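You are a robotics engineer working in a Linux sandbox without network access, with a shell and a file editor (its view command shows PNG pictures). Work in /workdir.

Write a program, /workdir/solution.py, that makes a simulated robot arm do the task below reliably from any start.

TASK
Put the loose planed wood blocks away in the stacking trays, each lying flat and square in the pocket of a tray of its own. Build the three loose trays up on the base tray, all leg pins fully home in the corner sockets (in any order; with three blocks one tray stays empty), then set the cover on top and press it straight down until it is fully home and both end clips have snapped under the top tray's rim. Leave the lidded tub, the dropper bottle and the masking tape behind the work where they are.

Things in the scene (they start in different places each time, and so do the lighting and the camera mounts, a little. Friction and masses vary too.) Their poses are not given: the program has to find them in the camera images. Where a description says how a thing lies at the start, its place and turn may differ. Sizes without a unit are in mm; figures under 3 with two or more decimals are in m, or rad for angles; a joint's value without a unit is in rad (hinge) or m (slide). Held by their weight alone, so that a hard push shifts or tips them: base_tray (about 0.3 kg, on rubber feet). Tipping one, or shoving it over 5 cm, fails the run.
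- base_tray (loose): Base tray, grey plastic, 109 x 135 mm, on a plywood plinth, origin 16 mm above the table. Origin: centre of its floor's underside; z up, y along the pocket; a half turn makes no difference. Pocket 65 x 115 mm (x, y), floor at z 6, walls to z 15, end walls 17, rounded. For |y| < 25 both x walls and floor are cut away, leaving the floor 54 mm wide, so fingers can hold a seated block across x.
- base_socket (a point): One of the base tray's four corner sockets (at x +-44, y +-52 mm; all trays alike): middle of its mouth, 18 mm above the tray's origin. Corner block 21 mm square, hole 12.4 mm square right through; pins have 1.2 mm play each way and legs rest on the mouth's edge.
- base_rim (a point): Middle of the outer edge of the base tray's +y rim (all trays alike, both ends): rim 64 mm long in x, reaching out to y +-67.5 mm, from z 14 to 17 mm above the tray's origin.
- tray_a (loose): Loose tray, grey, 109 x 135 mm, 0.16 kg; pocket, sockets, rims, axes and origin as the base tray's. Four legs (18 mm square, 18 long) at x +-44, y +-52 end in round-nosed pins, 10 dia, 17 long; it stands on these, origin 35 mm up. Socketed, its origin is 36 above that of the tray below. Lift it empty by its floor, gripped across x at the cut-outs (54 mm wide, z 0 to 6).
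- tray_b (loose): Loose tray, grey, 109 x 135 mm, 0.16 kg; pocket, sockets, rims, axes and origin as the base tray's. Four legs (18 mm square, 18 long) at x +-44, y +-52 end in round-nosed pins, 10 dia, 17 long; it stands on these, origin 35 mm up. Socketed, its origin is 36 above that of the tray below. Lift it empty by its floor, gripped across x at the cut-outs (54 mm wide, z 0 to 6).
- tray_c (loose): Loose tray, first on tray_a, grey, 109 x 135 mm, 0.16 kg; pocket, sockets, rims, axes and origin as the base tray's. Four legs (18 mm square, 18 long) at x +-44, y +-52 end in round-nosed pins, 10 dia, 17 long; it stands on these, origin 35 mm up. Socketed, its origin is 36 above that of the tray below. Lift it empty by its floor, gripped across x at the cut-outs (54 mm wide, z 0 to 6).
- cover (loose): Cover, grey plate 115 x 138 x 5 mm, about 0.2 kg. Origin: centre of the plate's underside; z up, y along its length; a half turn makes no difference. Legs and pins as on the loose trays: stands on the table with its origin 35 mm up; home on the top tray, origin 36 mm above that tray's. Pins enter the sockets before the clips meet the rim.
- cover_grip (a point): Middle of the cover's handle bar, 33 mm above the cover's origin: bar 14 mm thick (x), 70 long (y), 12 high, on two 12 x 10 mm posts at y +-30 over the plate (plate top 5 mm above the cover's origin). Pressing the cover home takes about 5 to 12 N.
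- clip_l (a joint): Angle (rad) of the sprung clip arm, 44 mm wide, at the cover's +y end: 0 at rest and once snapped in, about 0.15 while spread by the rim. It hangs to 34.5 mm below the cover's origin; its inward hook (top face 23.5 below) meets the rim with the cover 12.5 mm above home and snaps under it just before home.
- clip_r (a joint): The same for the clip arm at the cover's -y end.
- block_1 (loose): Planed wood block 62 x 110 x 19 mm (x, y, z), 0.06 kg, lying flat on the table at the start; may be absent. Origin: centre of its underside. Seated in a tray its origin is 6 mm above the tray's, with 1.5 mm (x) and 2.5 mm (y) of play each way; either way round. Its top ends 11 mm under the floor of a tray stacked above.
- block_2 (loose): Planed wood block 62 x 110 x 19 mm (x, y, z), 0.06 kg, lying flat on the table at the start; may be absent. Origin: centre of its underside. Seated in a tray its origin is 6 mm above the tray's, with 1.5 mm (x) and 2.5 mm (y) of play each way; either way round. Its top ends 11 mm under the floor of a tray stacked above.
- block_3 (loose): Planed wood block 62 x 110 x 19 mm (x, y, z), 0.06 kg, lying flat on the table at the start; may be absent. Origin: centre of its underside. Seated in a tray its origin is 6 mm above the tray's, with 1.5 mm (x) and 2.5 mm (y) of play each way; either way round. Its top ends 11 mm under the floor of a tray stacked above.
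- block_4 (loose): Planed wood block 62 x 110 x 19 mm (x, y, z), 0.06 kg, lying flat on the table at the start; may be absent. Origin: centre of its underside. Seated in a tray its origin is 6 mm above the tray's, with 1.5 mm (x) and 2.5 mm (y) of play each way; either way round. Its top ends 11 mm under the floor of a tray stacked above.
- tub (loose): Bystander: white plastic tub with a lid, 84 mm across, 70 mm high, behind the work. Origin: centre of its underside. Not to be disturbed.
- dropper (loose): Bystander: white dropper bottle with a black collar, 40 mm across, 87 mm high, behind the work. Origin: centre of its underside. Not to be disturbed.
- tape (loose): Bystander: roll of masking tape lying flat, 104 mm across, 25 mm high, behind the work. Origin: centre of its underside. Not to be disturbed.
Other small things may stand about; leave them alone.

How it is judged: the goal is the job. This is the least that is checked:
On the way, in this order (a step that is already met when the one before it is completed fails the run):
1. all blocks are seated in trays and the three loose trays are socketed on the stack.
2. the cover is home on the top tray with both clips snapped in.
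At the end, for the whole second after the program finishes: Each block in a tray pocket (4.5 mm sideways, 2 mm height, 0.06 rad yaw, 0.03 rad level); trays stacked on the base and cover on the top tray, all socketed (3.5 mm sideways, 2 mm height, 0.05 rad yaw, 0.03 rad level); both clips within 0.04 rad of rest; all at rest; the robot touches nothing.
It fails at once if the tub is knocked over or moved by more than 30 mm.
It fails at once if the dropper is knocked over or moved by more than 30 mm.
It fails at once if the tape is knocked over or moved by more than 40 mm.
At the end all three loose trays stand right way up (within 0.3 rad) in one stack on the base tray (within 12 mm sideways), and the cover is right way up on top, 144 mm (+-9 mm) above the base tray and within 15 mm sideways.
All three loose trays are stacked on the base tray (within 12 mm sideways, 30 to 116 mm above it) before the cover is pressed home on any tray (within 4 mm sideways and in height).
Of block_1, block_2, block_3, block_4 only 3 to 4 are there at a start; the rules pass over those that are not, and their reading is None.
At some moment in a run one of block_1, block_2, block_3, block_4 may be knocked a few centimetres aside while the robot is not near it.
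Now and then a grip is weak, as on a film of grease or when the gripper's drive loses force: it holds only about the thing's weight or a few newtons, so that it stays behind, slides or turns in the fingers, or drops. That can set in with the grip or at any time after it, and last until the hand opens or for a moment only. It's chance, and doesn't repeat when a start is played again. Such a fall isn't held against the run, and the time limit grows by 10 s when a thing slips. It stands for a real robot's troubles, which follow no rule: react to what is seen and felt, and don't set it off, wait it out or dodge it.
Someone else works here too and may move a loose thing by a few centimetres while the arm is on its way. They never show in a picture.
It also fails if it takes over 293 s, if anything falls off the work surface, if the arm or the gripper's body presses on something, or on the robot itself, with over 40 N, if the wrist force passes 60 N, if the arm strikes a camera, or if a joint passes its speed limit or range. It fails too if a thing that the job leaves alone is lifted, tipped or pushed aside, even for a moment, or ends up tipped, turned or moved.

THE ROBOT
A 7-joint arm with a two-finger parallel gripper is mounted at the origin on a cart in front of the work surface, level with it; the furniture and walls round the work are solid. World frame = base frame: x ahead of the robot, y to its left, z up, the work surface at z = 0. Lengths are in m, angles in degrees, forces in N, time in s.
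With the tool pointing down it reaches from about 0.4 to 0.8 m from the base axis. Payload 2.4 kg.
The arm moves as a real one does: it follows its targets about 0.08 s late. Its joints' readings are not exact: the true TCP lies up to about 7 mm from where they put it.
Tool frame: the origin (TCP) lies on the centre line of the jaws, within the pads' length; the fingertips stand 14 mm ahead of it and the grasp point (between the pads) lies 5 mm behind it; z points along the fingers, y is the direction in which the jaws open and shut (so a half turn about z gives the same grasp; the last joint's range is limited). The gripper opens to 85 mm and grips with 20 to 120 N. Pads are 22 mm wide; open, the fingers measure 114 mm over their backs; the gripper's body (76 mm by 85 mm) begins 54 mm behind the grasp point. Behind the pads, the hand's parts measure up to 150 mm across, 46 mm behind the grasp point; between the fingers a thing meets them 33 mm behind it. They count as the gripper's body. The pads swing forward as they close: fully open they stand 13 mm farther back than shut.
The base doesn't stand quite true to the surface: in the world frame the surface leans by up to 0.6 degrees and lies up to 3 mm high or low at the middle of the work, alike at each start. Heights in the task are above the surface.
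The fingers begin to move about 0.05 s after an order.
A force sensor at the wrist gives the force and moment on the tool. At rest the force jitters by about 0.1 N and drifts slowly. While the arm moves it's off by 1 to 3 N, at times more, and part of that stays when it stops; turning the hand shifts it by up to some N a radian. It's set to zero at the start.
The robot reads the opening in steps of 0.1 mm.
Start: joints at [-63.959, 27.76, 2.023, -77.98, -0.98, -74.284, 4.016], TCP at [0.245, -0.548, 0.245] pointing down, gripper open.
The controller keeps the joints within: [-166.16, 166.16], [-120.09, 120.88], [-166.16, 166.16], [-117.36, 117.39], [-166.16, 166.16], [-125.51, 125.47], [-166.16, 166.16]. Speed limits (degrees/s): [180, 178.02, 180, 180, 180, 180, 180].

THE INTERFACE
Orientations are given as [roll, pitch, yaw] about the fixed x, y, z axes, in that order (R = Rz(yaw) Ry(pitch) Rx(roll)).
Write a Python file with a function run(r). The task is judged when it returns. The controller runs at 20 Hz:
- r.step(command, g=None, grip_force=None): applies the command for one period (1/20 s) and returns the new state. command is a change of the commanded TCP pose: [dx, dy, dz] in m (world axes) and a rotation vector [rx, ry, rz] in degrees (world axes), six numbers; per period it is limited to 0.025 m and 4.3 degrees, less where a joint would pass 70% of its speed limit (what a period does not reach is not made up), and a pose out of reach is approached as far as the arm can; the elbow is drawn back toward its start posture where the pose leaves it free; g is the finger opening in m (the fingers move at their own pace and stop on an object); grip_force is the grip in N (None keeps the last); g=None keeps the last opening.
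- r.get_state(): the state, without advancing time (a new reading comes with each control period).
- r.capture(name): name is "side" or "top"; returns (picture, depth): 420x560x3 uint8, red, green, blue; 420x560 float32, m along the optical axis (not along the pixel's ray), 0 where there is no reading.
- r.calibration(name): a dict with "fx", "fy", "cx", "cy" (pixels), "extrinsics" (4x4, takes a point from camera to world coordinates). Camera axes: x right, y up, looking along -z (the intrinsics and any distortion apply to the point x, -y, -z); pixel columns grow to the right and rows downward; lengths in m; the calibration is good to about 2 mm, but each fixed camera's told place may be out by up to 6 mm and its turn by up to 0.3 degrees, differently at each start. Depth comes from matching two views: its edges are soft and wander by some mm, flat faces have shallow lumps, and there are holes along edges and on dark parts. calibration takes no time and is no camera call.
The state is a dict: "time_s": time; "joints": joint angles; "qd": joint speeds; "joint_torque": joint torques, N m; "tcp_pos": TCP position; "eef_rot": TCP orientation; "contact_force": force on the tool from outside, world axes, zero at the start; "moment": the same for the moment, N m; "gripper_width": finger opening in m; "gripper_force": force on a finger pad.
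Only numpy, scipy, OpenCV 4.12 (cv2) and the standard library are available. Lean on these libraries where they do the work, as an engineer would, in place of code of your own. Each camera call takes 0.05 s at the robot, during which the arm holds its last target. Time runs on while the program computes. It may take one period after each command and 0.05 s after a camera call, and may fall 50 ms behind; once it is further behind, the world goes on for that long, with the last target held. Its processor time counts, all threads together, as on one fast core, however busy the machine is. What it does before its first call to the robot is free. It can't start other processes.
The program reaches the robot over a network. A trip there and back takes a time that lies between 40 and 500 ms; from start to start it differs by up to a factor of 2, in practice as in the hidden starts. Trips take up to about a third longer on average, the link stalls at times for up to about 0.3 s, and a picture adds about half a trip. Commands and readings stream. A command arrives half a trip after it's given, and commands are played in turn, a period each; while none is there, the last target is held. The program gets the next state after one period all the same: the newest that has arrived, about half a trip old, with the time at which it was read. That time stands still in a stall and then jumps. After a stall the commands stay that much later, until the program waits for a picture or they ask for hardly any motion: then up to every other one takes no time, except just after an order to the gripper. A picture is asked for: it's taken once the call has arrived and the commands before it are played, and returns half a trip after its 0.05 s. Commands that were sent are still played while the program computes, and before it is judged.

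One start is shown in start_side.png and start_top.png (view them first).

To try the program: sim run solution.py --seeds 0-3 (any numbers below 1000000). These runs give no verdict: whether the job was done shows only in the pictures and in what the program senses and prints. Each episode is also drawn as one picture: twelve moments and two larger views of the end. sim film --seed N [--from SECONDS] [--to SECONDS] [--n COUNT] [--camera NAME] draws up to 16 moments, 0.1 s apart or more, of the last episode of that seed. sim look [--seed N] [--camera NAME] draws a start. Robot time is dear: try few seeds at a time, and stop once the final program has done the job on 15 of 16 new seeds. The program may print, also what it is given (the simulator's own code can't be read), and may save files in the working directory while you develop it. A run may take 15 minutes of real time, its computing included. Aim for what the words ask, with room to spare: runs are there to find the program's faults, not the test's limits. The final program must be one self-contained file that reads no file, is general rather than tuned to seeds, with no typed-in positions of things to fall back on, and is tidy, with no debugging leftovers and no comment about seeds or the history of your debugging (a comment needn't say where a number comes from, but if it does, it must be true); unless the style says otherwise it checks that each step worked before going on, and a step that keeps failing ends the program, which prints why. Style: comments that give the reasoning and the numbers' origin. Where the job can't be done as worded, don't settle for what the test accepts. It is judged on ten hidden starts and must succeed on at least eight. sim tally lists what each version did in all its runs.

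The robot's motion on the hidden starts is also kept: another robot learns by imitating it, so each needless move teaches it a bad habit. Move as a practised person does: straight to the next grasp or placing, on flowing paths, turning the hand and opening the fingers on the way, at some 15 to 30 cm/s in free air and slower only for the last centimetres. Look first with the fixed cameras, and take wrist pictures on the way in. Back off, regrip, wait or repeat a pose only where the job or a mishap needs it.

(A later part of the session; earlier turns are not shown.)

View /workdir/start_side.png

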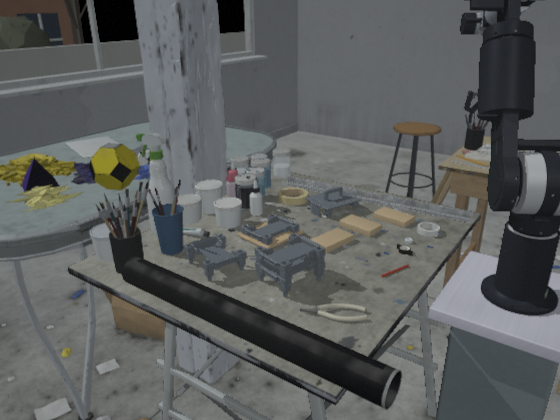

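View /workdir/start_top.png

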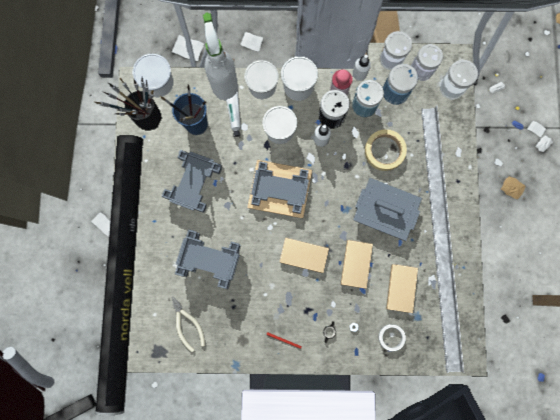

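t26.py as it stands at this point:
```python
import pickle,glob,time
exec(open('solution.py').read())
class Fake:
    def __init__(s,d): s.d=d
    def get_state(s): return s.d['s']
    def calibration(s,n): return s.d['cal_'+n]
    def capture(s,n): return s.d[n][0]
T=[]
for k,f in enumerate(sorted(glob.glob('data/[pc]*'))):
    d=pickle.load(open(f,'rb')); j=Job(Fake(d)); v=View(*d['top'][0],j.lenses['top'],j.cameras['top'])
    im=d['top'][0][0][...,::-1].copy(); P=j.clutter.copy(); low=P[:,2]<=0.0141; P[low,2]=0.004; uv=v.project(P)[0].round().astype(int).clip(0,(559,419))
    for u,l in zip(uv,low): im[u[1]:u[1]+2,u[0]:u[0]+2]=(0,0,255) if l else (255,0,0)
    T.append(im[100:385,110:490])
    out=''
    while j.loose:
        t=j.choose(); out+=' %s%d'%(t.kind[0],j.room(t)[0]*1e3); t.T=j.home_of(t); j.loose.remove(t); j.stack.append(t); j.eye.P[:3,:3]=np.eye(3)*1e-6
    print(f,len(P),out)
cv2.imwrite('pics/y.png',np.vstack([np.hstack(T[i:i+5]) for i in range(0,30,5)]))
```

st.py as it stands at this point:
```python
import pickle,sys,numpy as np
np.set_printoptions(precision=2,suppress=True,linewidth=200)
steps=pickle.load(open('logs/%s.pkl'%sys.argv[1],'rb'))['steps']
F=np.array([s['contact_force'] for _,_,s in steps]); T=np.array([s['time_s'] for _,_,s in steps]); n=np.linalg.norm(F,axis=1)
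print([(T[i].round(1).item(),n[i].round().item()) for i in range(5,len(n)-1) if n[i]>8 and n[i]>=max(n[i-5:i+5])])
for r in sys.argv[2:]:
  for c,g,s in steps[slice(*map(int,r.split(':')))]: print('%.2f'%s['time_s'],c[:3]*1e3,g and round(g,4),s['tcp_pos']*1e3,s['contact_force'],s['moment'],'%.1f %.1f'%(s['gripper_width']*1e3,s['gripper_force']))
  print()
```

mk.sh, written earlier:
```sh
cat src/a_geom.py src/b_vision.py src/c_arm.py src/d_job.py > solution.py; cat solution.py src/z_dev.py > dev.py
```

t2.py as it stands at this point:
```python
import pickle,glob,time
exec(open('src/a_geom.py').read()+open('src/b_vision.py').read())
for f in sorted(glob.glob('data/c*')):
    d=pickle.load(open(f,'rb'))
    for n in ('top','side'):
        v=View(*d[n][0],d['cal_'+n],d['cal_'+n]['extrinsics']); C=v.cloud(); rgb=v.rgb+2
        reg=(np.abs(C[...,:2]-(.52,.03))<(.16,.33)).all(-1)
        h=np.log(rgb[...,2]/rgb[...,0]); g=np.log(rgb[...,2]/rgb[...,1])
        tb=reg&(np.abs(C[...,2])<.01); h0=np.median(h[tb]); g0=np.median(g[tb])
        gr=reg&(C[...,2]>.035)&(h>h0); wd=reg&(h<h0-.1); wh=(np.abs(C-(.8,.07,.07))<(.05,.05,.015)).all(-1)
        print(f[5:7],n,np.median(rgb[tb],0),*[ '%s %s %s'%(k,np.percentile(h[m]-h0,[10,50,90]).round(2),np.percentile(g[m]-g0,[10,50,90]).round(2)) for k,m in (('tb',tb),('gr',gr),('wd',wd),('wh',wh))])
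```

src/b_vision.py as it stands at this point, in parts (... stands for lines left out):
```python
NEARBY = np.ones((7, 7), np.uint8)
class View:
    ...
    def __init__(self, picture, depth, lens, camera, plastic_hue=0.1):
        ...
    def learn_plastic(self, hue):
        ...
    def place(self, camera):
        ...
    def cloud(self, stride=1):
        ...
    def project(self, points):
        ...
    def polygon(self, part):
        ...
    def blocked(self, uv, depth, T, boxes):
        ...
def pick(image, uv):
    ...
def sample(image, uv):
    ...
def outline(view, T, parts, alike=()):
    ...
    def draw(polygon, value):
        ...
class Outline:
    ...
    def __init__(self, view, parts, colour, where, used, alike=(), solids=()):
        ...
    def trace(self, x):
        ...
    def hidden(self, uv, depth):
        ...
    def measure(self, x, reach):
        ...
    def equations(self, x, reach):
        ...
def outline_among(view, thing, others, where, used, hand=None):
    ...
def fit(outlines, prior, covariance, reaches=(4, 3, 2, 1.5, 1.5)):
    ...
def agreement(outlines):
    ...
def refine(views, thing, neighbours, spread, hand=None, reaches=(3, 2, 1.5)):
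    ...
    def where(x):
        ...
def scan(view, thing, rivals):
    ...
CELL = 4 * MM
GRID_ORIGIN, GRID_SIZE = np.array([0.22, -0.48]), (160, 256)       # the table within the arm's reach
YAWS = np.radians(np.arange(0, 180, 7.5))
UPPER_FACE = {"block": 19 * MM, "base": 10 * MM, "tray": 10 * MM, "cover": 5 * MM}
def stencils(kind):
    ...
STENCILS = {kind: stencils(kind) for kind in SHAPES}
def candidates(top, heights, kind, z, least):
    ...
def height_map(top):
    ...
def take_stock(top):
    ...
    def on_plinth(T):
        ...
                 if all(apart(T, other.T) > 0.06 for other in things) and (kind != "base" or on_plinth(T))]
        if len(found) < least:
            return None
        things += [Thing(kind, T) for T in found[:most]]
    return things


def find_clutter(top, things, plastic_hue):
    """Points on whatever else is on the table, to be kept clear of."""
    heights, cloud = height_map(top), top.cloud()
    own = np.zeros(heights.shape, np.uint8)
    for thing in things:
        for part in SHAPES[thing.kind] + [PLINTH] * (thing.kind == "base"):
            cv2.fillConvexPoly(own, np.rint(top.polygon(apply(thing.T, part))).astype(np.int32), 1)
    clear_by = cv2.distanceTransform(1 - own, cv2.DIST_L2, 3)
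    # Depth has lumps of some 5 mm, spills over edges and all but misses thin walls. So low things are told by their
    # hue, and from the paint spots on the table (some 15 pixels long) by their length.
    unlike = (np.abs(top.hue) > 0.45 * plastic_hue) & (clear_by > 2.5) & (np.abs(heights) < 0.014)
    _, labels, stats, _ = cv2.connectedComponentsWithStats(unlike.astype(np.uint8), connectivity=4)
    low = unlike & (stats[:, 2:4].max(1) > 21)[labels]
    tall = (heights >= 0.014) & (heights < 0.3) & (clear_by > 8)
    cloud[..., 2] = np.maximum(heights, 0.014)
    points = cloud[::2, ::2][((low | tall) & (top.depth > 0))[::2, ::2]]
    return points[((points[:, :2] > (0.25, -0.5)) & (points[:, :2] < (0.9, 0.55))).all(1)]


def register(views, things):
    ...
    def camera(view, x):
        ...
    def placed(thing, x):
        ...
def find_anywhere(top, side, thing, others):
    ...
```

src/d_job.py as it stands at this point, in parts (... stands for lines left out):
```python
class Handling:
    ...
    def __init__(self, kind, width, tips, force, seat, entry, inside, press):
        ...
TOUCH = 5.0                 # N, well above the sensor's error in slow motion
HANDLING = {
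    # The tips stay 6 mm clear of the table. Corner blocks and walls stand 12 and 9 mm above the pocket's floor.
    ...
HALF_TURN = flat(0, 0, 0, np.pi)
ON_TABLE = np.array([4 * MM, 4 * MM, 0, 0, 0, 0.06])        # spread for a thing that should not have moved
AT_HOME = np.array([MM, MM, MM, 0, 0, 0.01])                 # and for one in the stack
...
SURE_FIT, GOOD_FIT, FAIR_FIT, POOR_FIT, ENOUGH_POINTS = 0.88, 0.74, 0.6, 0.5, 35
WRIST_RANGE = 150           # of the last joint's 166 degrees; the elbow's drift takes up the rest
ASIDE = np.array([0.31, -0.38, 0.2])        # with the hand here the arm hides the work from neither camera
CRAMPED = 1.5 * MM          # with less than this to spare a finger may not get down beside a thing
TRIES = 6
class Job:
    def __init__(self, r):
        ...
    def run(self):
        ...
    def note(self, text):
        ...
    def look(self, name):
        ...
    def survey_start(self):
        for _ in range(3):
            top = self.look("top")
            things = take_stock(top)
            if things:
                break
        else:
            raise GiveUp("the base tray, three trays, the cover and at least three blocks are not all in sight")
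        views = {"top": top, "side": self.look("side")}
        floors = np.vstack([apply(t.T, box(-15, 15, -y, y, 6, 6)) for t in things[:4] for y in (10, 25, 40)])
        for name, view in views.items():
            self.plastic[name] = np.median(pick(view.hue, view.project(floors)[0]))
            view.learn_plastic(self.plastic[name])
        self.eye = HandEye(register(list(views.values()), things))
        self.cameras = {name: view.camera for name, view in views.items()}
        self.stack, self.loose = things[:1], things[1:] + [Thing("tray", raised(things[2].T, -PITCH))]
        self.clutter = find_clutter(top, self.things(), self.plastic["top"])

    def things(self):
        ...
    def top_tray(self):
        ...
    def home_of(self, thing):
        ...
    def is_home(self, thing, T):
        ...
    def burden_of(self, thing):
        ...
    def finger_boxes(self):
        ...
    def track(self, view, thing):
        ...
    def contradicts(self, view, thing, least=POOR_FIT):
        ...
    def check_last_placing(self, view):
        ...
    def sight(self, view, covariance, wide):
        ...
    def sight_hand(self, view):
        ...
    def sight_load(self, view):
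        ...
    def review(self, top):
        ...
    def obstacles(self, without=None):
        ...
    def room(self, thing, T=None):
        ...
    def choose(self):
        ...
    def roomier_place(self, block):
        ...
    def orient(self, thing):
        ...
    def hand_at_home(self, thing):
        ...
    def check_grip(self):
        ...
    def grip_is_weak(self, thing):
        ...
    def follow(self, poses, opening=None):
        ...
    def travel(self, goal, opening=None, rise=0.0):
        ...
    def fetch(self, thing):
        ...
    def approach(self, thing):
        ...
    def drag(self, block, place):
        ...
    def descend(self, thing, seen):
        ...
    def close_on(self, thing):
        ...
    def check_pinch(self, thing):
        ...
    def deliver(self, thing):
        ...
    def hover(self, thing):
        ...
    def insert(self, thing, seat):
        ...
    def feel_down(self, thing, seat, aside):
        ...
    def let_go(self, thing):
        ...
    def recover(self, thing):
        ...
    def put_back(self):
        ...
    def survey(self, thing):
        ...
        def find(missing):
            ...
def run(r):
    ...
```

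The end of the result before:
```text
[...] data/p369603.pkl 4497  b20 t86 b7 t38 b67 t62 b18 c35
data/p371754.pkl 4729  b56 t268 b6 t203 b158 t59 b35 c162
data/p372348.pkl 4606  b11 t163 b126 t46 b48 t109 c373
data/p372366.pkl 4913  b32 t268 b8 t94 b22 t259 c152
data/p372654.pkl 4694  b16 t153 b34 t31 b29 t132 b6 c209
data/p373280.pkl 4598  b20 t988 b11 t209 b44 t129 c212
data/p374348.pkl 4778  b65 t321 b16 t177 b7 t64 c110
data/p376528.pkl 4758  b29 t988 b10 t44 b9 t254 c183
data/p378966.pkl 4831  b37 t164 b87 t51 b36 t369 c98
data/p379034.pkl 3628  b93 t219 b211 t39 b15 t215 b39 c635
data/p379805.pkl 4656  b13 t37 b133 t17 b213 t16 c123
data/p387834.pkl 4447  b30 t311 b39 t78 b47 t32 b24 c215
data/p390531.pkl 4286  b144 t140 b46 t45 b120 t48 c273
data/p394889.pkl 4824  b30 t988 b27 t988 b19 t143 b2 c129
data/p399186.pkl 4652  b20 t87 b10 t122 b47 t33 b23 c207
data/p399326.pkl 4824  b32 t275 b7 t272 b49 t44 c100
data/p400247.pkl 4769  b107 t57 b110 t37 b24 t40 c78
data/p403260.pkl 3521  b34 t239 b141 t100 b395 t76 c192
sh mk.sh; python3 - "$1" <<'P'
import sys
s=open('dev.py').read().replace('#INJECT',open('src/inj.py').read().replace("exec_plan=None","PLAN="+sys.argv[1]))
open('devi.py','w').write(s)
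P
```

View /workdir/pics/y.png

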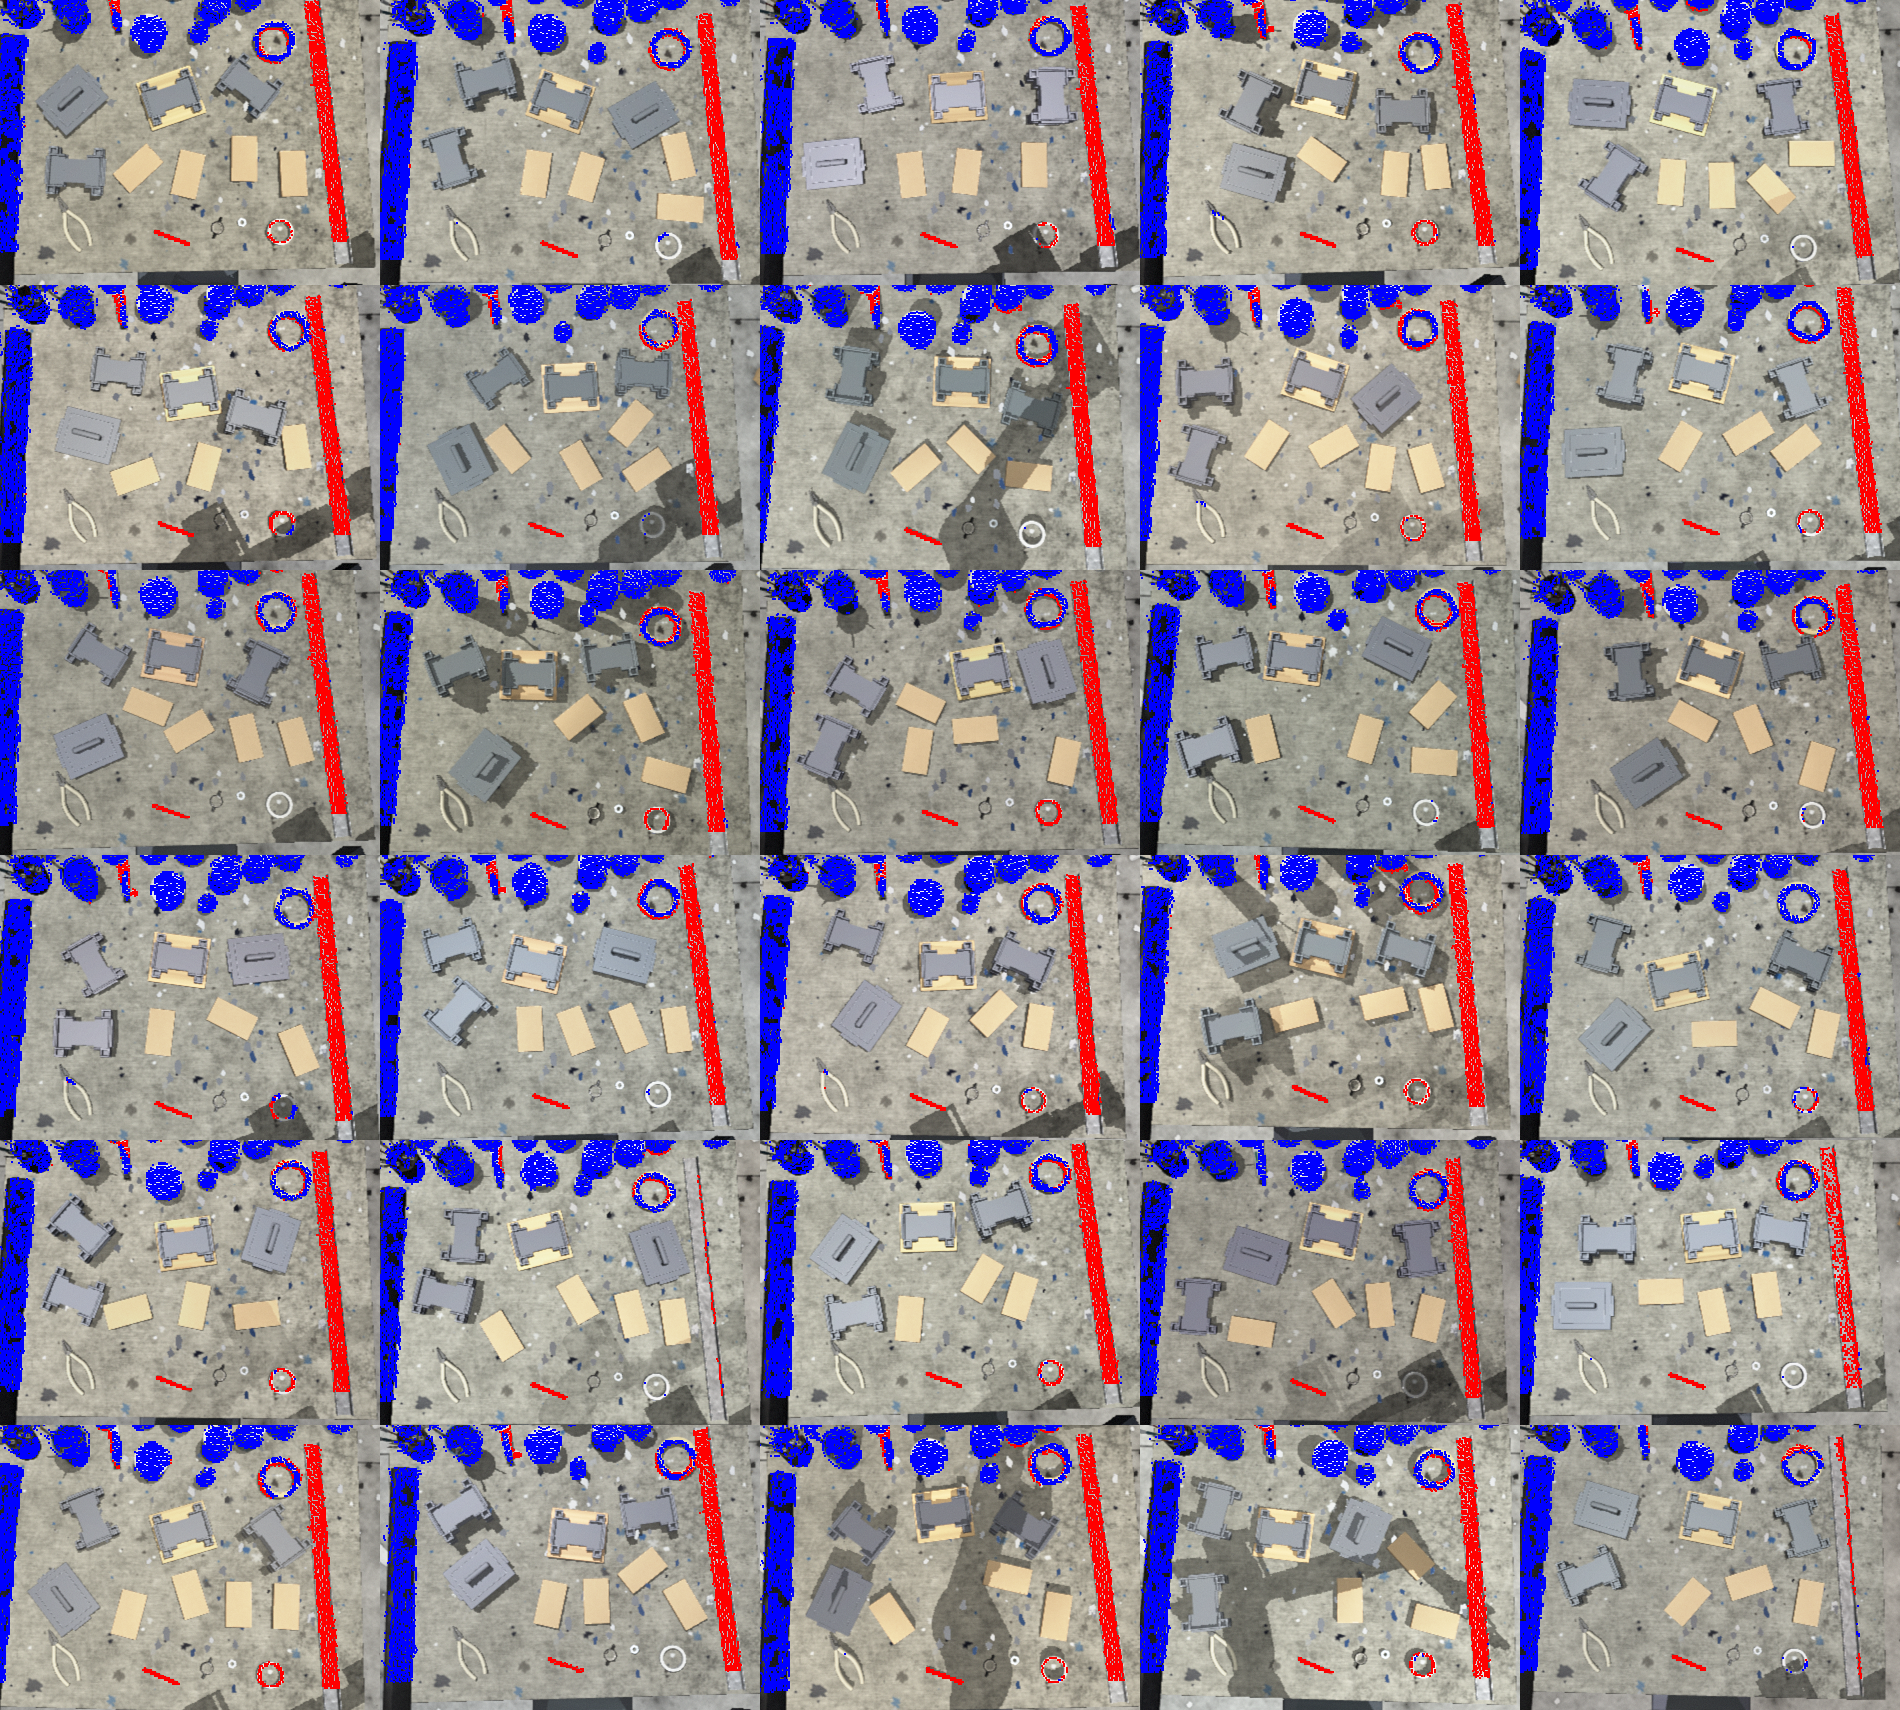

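```bash
cd /workdir && python3 - <<'E'
def sub(f,a,b):
    s=open(f).read(); assert a in s,a; open(f,'w').write(s.replace(a,b))
sub('src/b_vision.py','def find_clutter(top, things, plastic_hue):','def find_clutter(top, things):')
sub('src/b_vision.py','''    unlike = (np.abs(top.hue) > 0.45 * plastic_hue) & (clear_by > 2.5) & (np.abs(heights) < 0.014)
''','''    tint = np.abs(top.hue)
    unlike = tint > np.clip(0.62 * cv2.dilate(tint, np.ones((3, 3), np.uint8)), 0.04, 0.08)
    unlike &= (clear_by > 2.5) & (heights > -0.014) & (heights < 0.03)
''')
sub('src/d_job.py','find_clutter(top, self.things(), self.plastic["top"])',"find_clutter(top, self.things())")
E
sh mk.sh; python3 t26.py
```

View /workdir/pics/y.png

```text
data/c0_888.pkl 5076  b11 t121 b49 t258 b29 t51 b19 c139
data/c1_889.pkl 4889  b30 t60 b120 t45 b23 t52 b9 c131
data/c2_890.pkl 4775  b49 t610 b35 t64 b78 t84 c287
data/c3_892.pkl 4537  b57 t203 b12 t171 b21 t186 c215
data/c4_922.pkl 4896  b13 t185 b32 t160 b243 t103 b141 c92
data/c5_923.pkl 4749  b74 t276 b6 t272 b13 t62 c341
data/p358299.pkl 4915  b55 t155 b6 t138 b125 t95 b-11 c145
data/p359449.pkl 4957  b18 t156 b8 t259 b49 t125 c180
data/p361799.pkl 4999  b51 t89 b62 t53 b22 t48 b26 c77
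data/p368447.pkl 5107  b35 t153 b72 t38 b2 t127 c283
data/p368796.pkl 5108  b13 t395 b79 t103 b27 t67 b10 c342
data/p369596.pkl 5020  b15 t137 b91 t97 b22 t64 c217
data/p369603.pkl 4576  b20 t86 b7 t38 b67 t62 b18 c35
data/p371754.pkl 4898  b56 t268 b6 t203 b158 t59 b35 c162
data/p372348.pkl 4776  b11 t163 b126 t46 b45 t109 c373
data/p372366.pkl 5007  b32 t268 b8 t94 b22 t259 c152
data/p372654.pkl 4844  b16 t153 b34 t31 b29 t132 b6 c209
data/p373280.pkl 4698  b20 t988 b11 t209 b44 t129 c212
data/p374348.pkl 4955  b65 t321 b16 t177 b7 t64 c110
data/p376528.pkl 4863  b29 t988 b10 t44 b9 t254 c183
data/p378966.pkl 4958  b37 t164 b87 t51 b36 t369 c98
data/p379034.pkl 4551  b93 t219 b211 t39 b15 t215 b9 c635
data/p379805.pkl 4709  b13 t37 b133 t17 b213 t16 c123
data/p387834.pkl 4653  b30 t311 b39 t78 b47 t32 b23 c215
data/p390531.pkl 4708  b144 t140 b46 t45 b115 t48 c273
data/p394889.pkl 4928  b30 t988 b27 t988 b18 t143 b2 c129
data/p399186.pkl 4839  b20 t87 b10 t122 b47 t33 b6 c207
data/p399326.pkl 4971  b32 t275 b7 t272 b49 t44 c100
data/p400247.pkl 4896  b107 t57 b110 t37 b24 t40 c78
data/p403260.pkl 4430  b34 t239 b141 t100 b23 t76 c192
```

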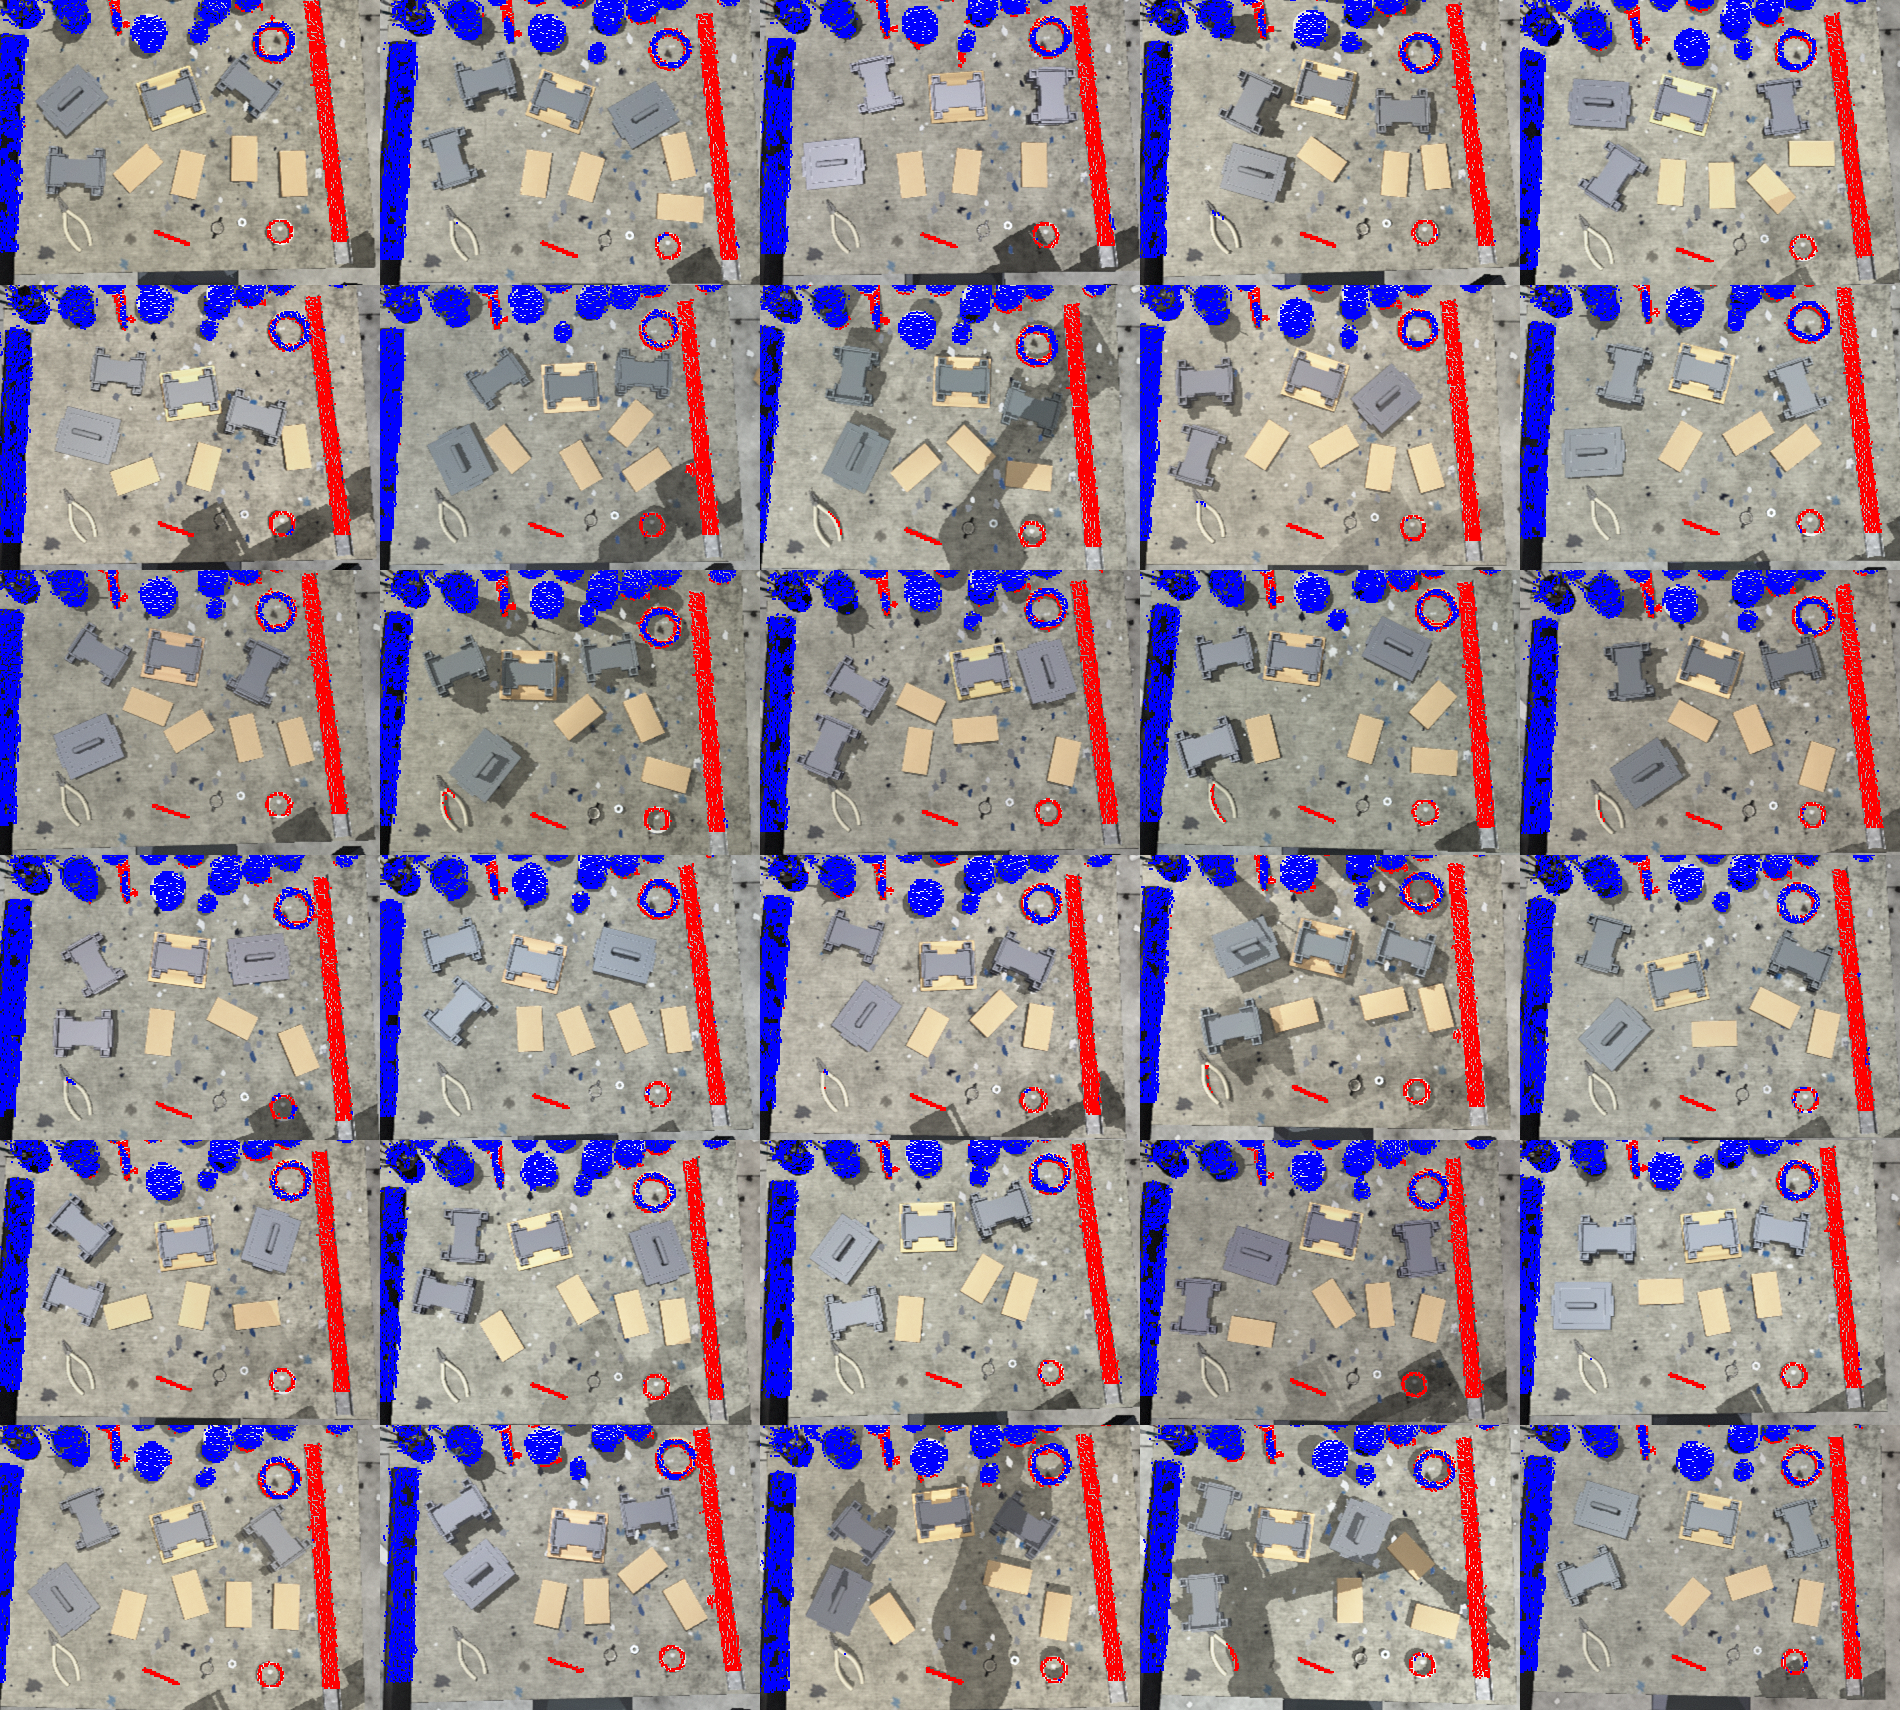

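```bash
cd /workdir && python3 - <<'E'
s=open('dev.py').read()
stop="def _stop(j,t):\n    if len(j.stack)>=6: raise GiveUp('test over')\nwrap('fetch',_stop)\n"
open('deva.py','w').write(s.replace('#INJECT',stop))
open('devp.py','w').write(s.replace('#INJECT',stop+"_fc=find_clutter\ndef find_clutter(*a):\n    p=_fc(*a); return p[(p[:,2]>0.0141)&(p[:,1]>-0.3)]\n").replace("tag='%d'%","tag='P%d'%"))
E
(sim run deva.py --seeds 207 > /tmp/a.out 2>&1 &  sleep 5; sim run devp.py --seeds 207 > /tmp/p.out 2>&1; wait); cat /tmp/a.out /tmp/p.out; for t in 35969_3957 P35969_3957; do awk '$1>38' logs/$t.txt | grep -v refine | cut -c1-150; python3 st.py $t; done
```

```text
seed 207: ran (64.34 s, 0.36 s of it while the program computed)
  peaks (forces smoothed over 0.04 s; joint_speed as a share of its limit): {'wrist_N': 20.11, 'joint_speed': 0.38}; upsets: ['base_tray was moved 16 mm at 2.9 s', 'block_3 knocked at 38.5 s']
  printed:
    6.6 s: a base has moved by 16 mm
    43.4 s: a block has moved by 54 mm
    44.7 s: the block has no room for the fingers; sliding it clear
    51.9 s: a block has moved by 10 mm
    Stopped: test over.
    log 35969_3957 wall [258.8056387901306, 89.16392731666565] 1082 22
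seed 207 drawn, picture: /workdir/pics/film_94_207.png
1 run
seed 207: ran (63.28 s, 0.39 s of it while the program computed)
  peaks (forces smoothed over 0.04 s; joint_speed as a share of its limit): {'wrist_N': 27.11, 'joint_speed': 0.41}; upsets: ['base_tray was moved 16 mm at 3.0 s', 'block_3 knocked at 38.5 s']
  printed:
    6.5 s: a base has moved by 16 mm
    44.4 s: a block has moved by 54 mm
    47.8 s: something else is caught between the fingers and the block
    Stopped: test over.
    log P35969_3957 wall [265.132315158844, 111.04287958145142] 1021 27
seed 207 drawn, picture: /workdir/pics/film_95_207.png
1 run
 40.67 #678 c16   FEEL h 0.80 aside [-0.04  0.09] w [-1.53  1.24  5.79] maxlat 2.7 n 59
 40.88 #682 c16 FETCH block [ 433.29 -235.93    0.  ] 101 room [26.06 85.  ]
 43.44 #726 c17   sight 0.99 [(32, 0), (40, 0)] dhand [-0.07 -0.   -0.3 ] doubt 0.8 err [ -2.34  -3.96   2.06 -13.93  -0.85  -3.  ]  19ms
 43.44 #726 c17 NOTE a block has moved by 54 mm
 44.73 #743 c18   sight 0.81 [(18, 13), (42, 0)] dhand [-0.82  0.15 -0.27] doubt 0.8 err [ -3.4   -3.76   2.49 -14.38  -0.87  -3.19]  11ms
 44.73 #743 c18 NOTE the block has no room for the fingers; sliding it clear
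 51.87 #878 c19   sight 0.91 [(19, 6), (51, 0)] dhand [-0.05 -0.04 -0.2 ] doubt 0.9 err [ -3.33  -3.76   2.11 -14.69  -0.52  -3.23]  23ms
 51.87 #878 c19 NOTE a block has moved by 10 mm
 57.91 #991 c20 DELIVER w 61.3 f 31.7
 60.56 #1037 c21   sight 0.98 [(35, 1), (57, 0), (49, 0)] dhand [-0.19 -0.68 -0.15] doubt 0.9 err [ -1.09  -4.7   -2.04 -15.58  -0.95  -2.91] dload [-
 60.56 #1037 c21   sight 0.98 [(36, 1), (57, 0), (49, 0)] dhand [-0.24 -0.37 -0.16] doubt 0.9 err [ -1.14  -4.39  -2.05 -15.02  -0.73  -3.18] dload [-
 62.62 #1078 c21   FEEL h 0.02 aside [0. 0.] w [-0.7   0.71  5.26] maxlat 1.2 n 41
[(7.1, 23.0), (23.1, 15.0), (31.7, 20.0), (31.7, 20.0), (40.9, 14.0), (58.1, 13.0)]
 38.57 #633 c16   sight 0.95 [(31, 1), (55, 0), (79, 3)] dhand [ 0.11 -0.2   0.13] doubt 0.8 err [ -0.79  -4.59  -1.55 -13.7    2.43  -0.16] dload [ 0
 38.57 #633 c16   sight 0.94 [(32, 1), (55, 0), (79, 4)] dhand [-0.11 -0.22  0.06] doubt 0.8 err [ -1.    -4.62  -1.62 -13.49   2.91   0.  ] dload [ 0
 41.62 #694 c16   FEEL h 0.79 aside [-0.6   0.09] w [-0.53  0.71  5.14] maxlat 1.6 n 61
 41.82 #698 c16 FETCH block [ 433.44 -236.06    0.  ] 101 room [317.65  85.  ]
 44.36 #742 c17   sight 0.99 [(32, 0), (41, 0)] dhand [-0.09 -0.   -0.32] doubt 0.8 err [ -2.38  -4.91   1.98 -14.07   2.28  -0.21]  11ms
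 44.36 #742 c17 NOTE a block has moved by 54 mm
 45.57 #759 c18   sight 0.81 [(18, 13), (43, 0)] dhand [-0.71  0.16 -0.25] doubt 0.8 err [ -3.32  -4.73   2.43 -14.5    2.14  -0.4 ]  23ms
 47.77 #796 c19 NOTE something else is caught between the fingers and the block
 47.77 #796 c19 RECOVER
 50.69 #831 c22 recovered [ 402.29 -287.32    0.  ] tilt 0.00 False
 50.69 #831 c22 FETCH tray [403.22 228.59  35.  ] 127 room [184.31  77.  ]
 54.29 #892 c23   sight 0.98 [(44, 1), (67, 0)] dhand [ 0.   -0.02 -0.02] doubt 0.9 err [ -0.18  -3.75  -2.88 -14.98   2.12  -0.45]  11ms
 56.11 #921 c24 DELIVER w 52.8 f 40.5
 58.77 #966 c25   sight 0.97 [(35, 1), (56, 0), (87, 2)] dhand [-0.06  0.07 -0.  ] doubt 0.9 err [ -0.73  -4.54  -1.82 -16.43   1.52  -0.32] dload [-0
 58.77 #966 c25   sight 0.97 [(35, 0), (56, 0), (88, 2)] dhand [ 0.01  0.07 -0.09] doubt 0.9 err [ -0.67  -4.54  -1.91 -15.39   2.14  -0.65] dload [ -
 61.34 #1017 c25   FEEL h -0.12 aside [-0.04  0.  ] w [-0.55 -0.08  2.67] maxlat 1.0 n 51
[(7.0, 16.0), (23.9, 15.0), (32.6, 17.0), (41.8, 13.0), (41.8, 13.0), (47.1, 29.0)]
```

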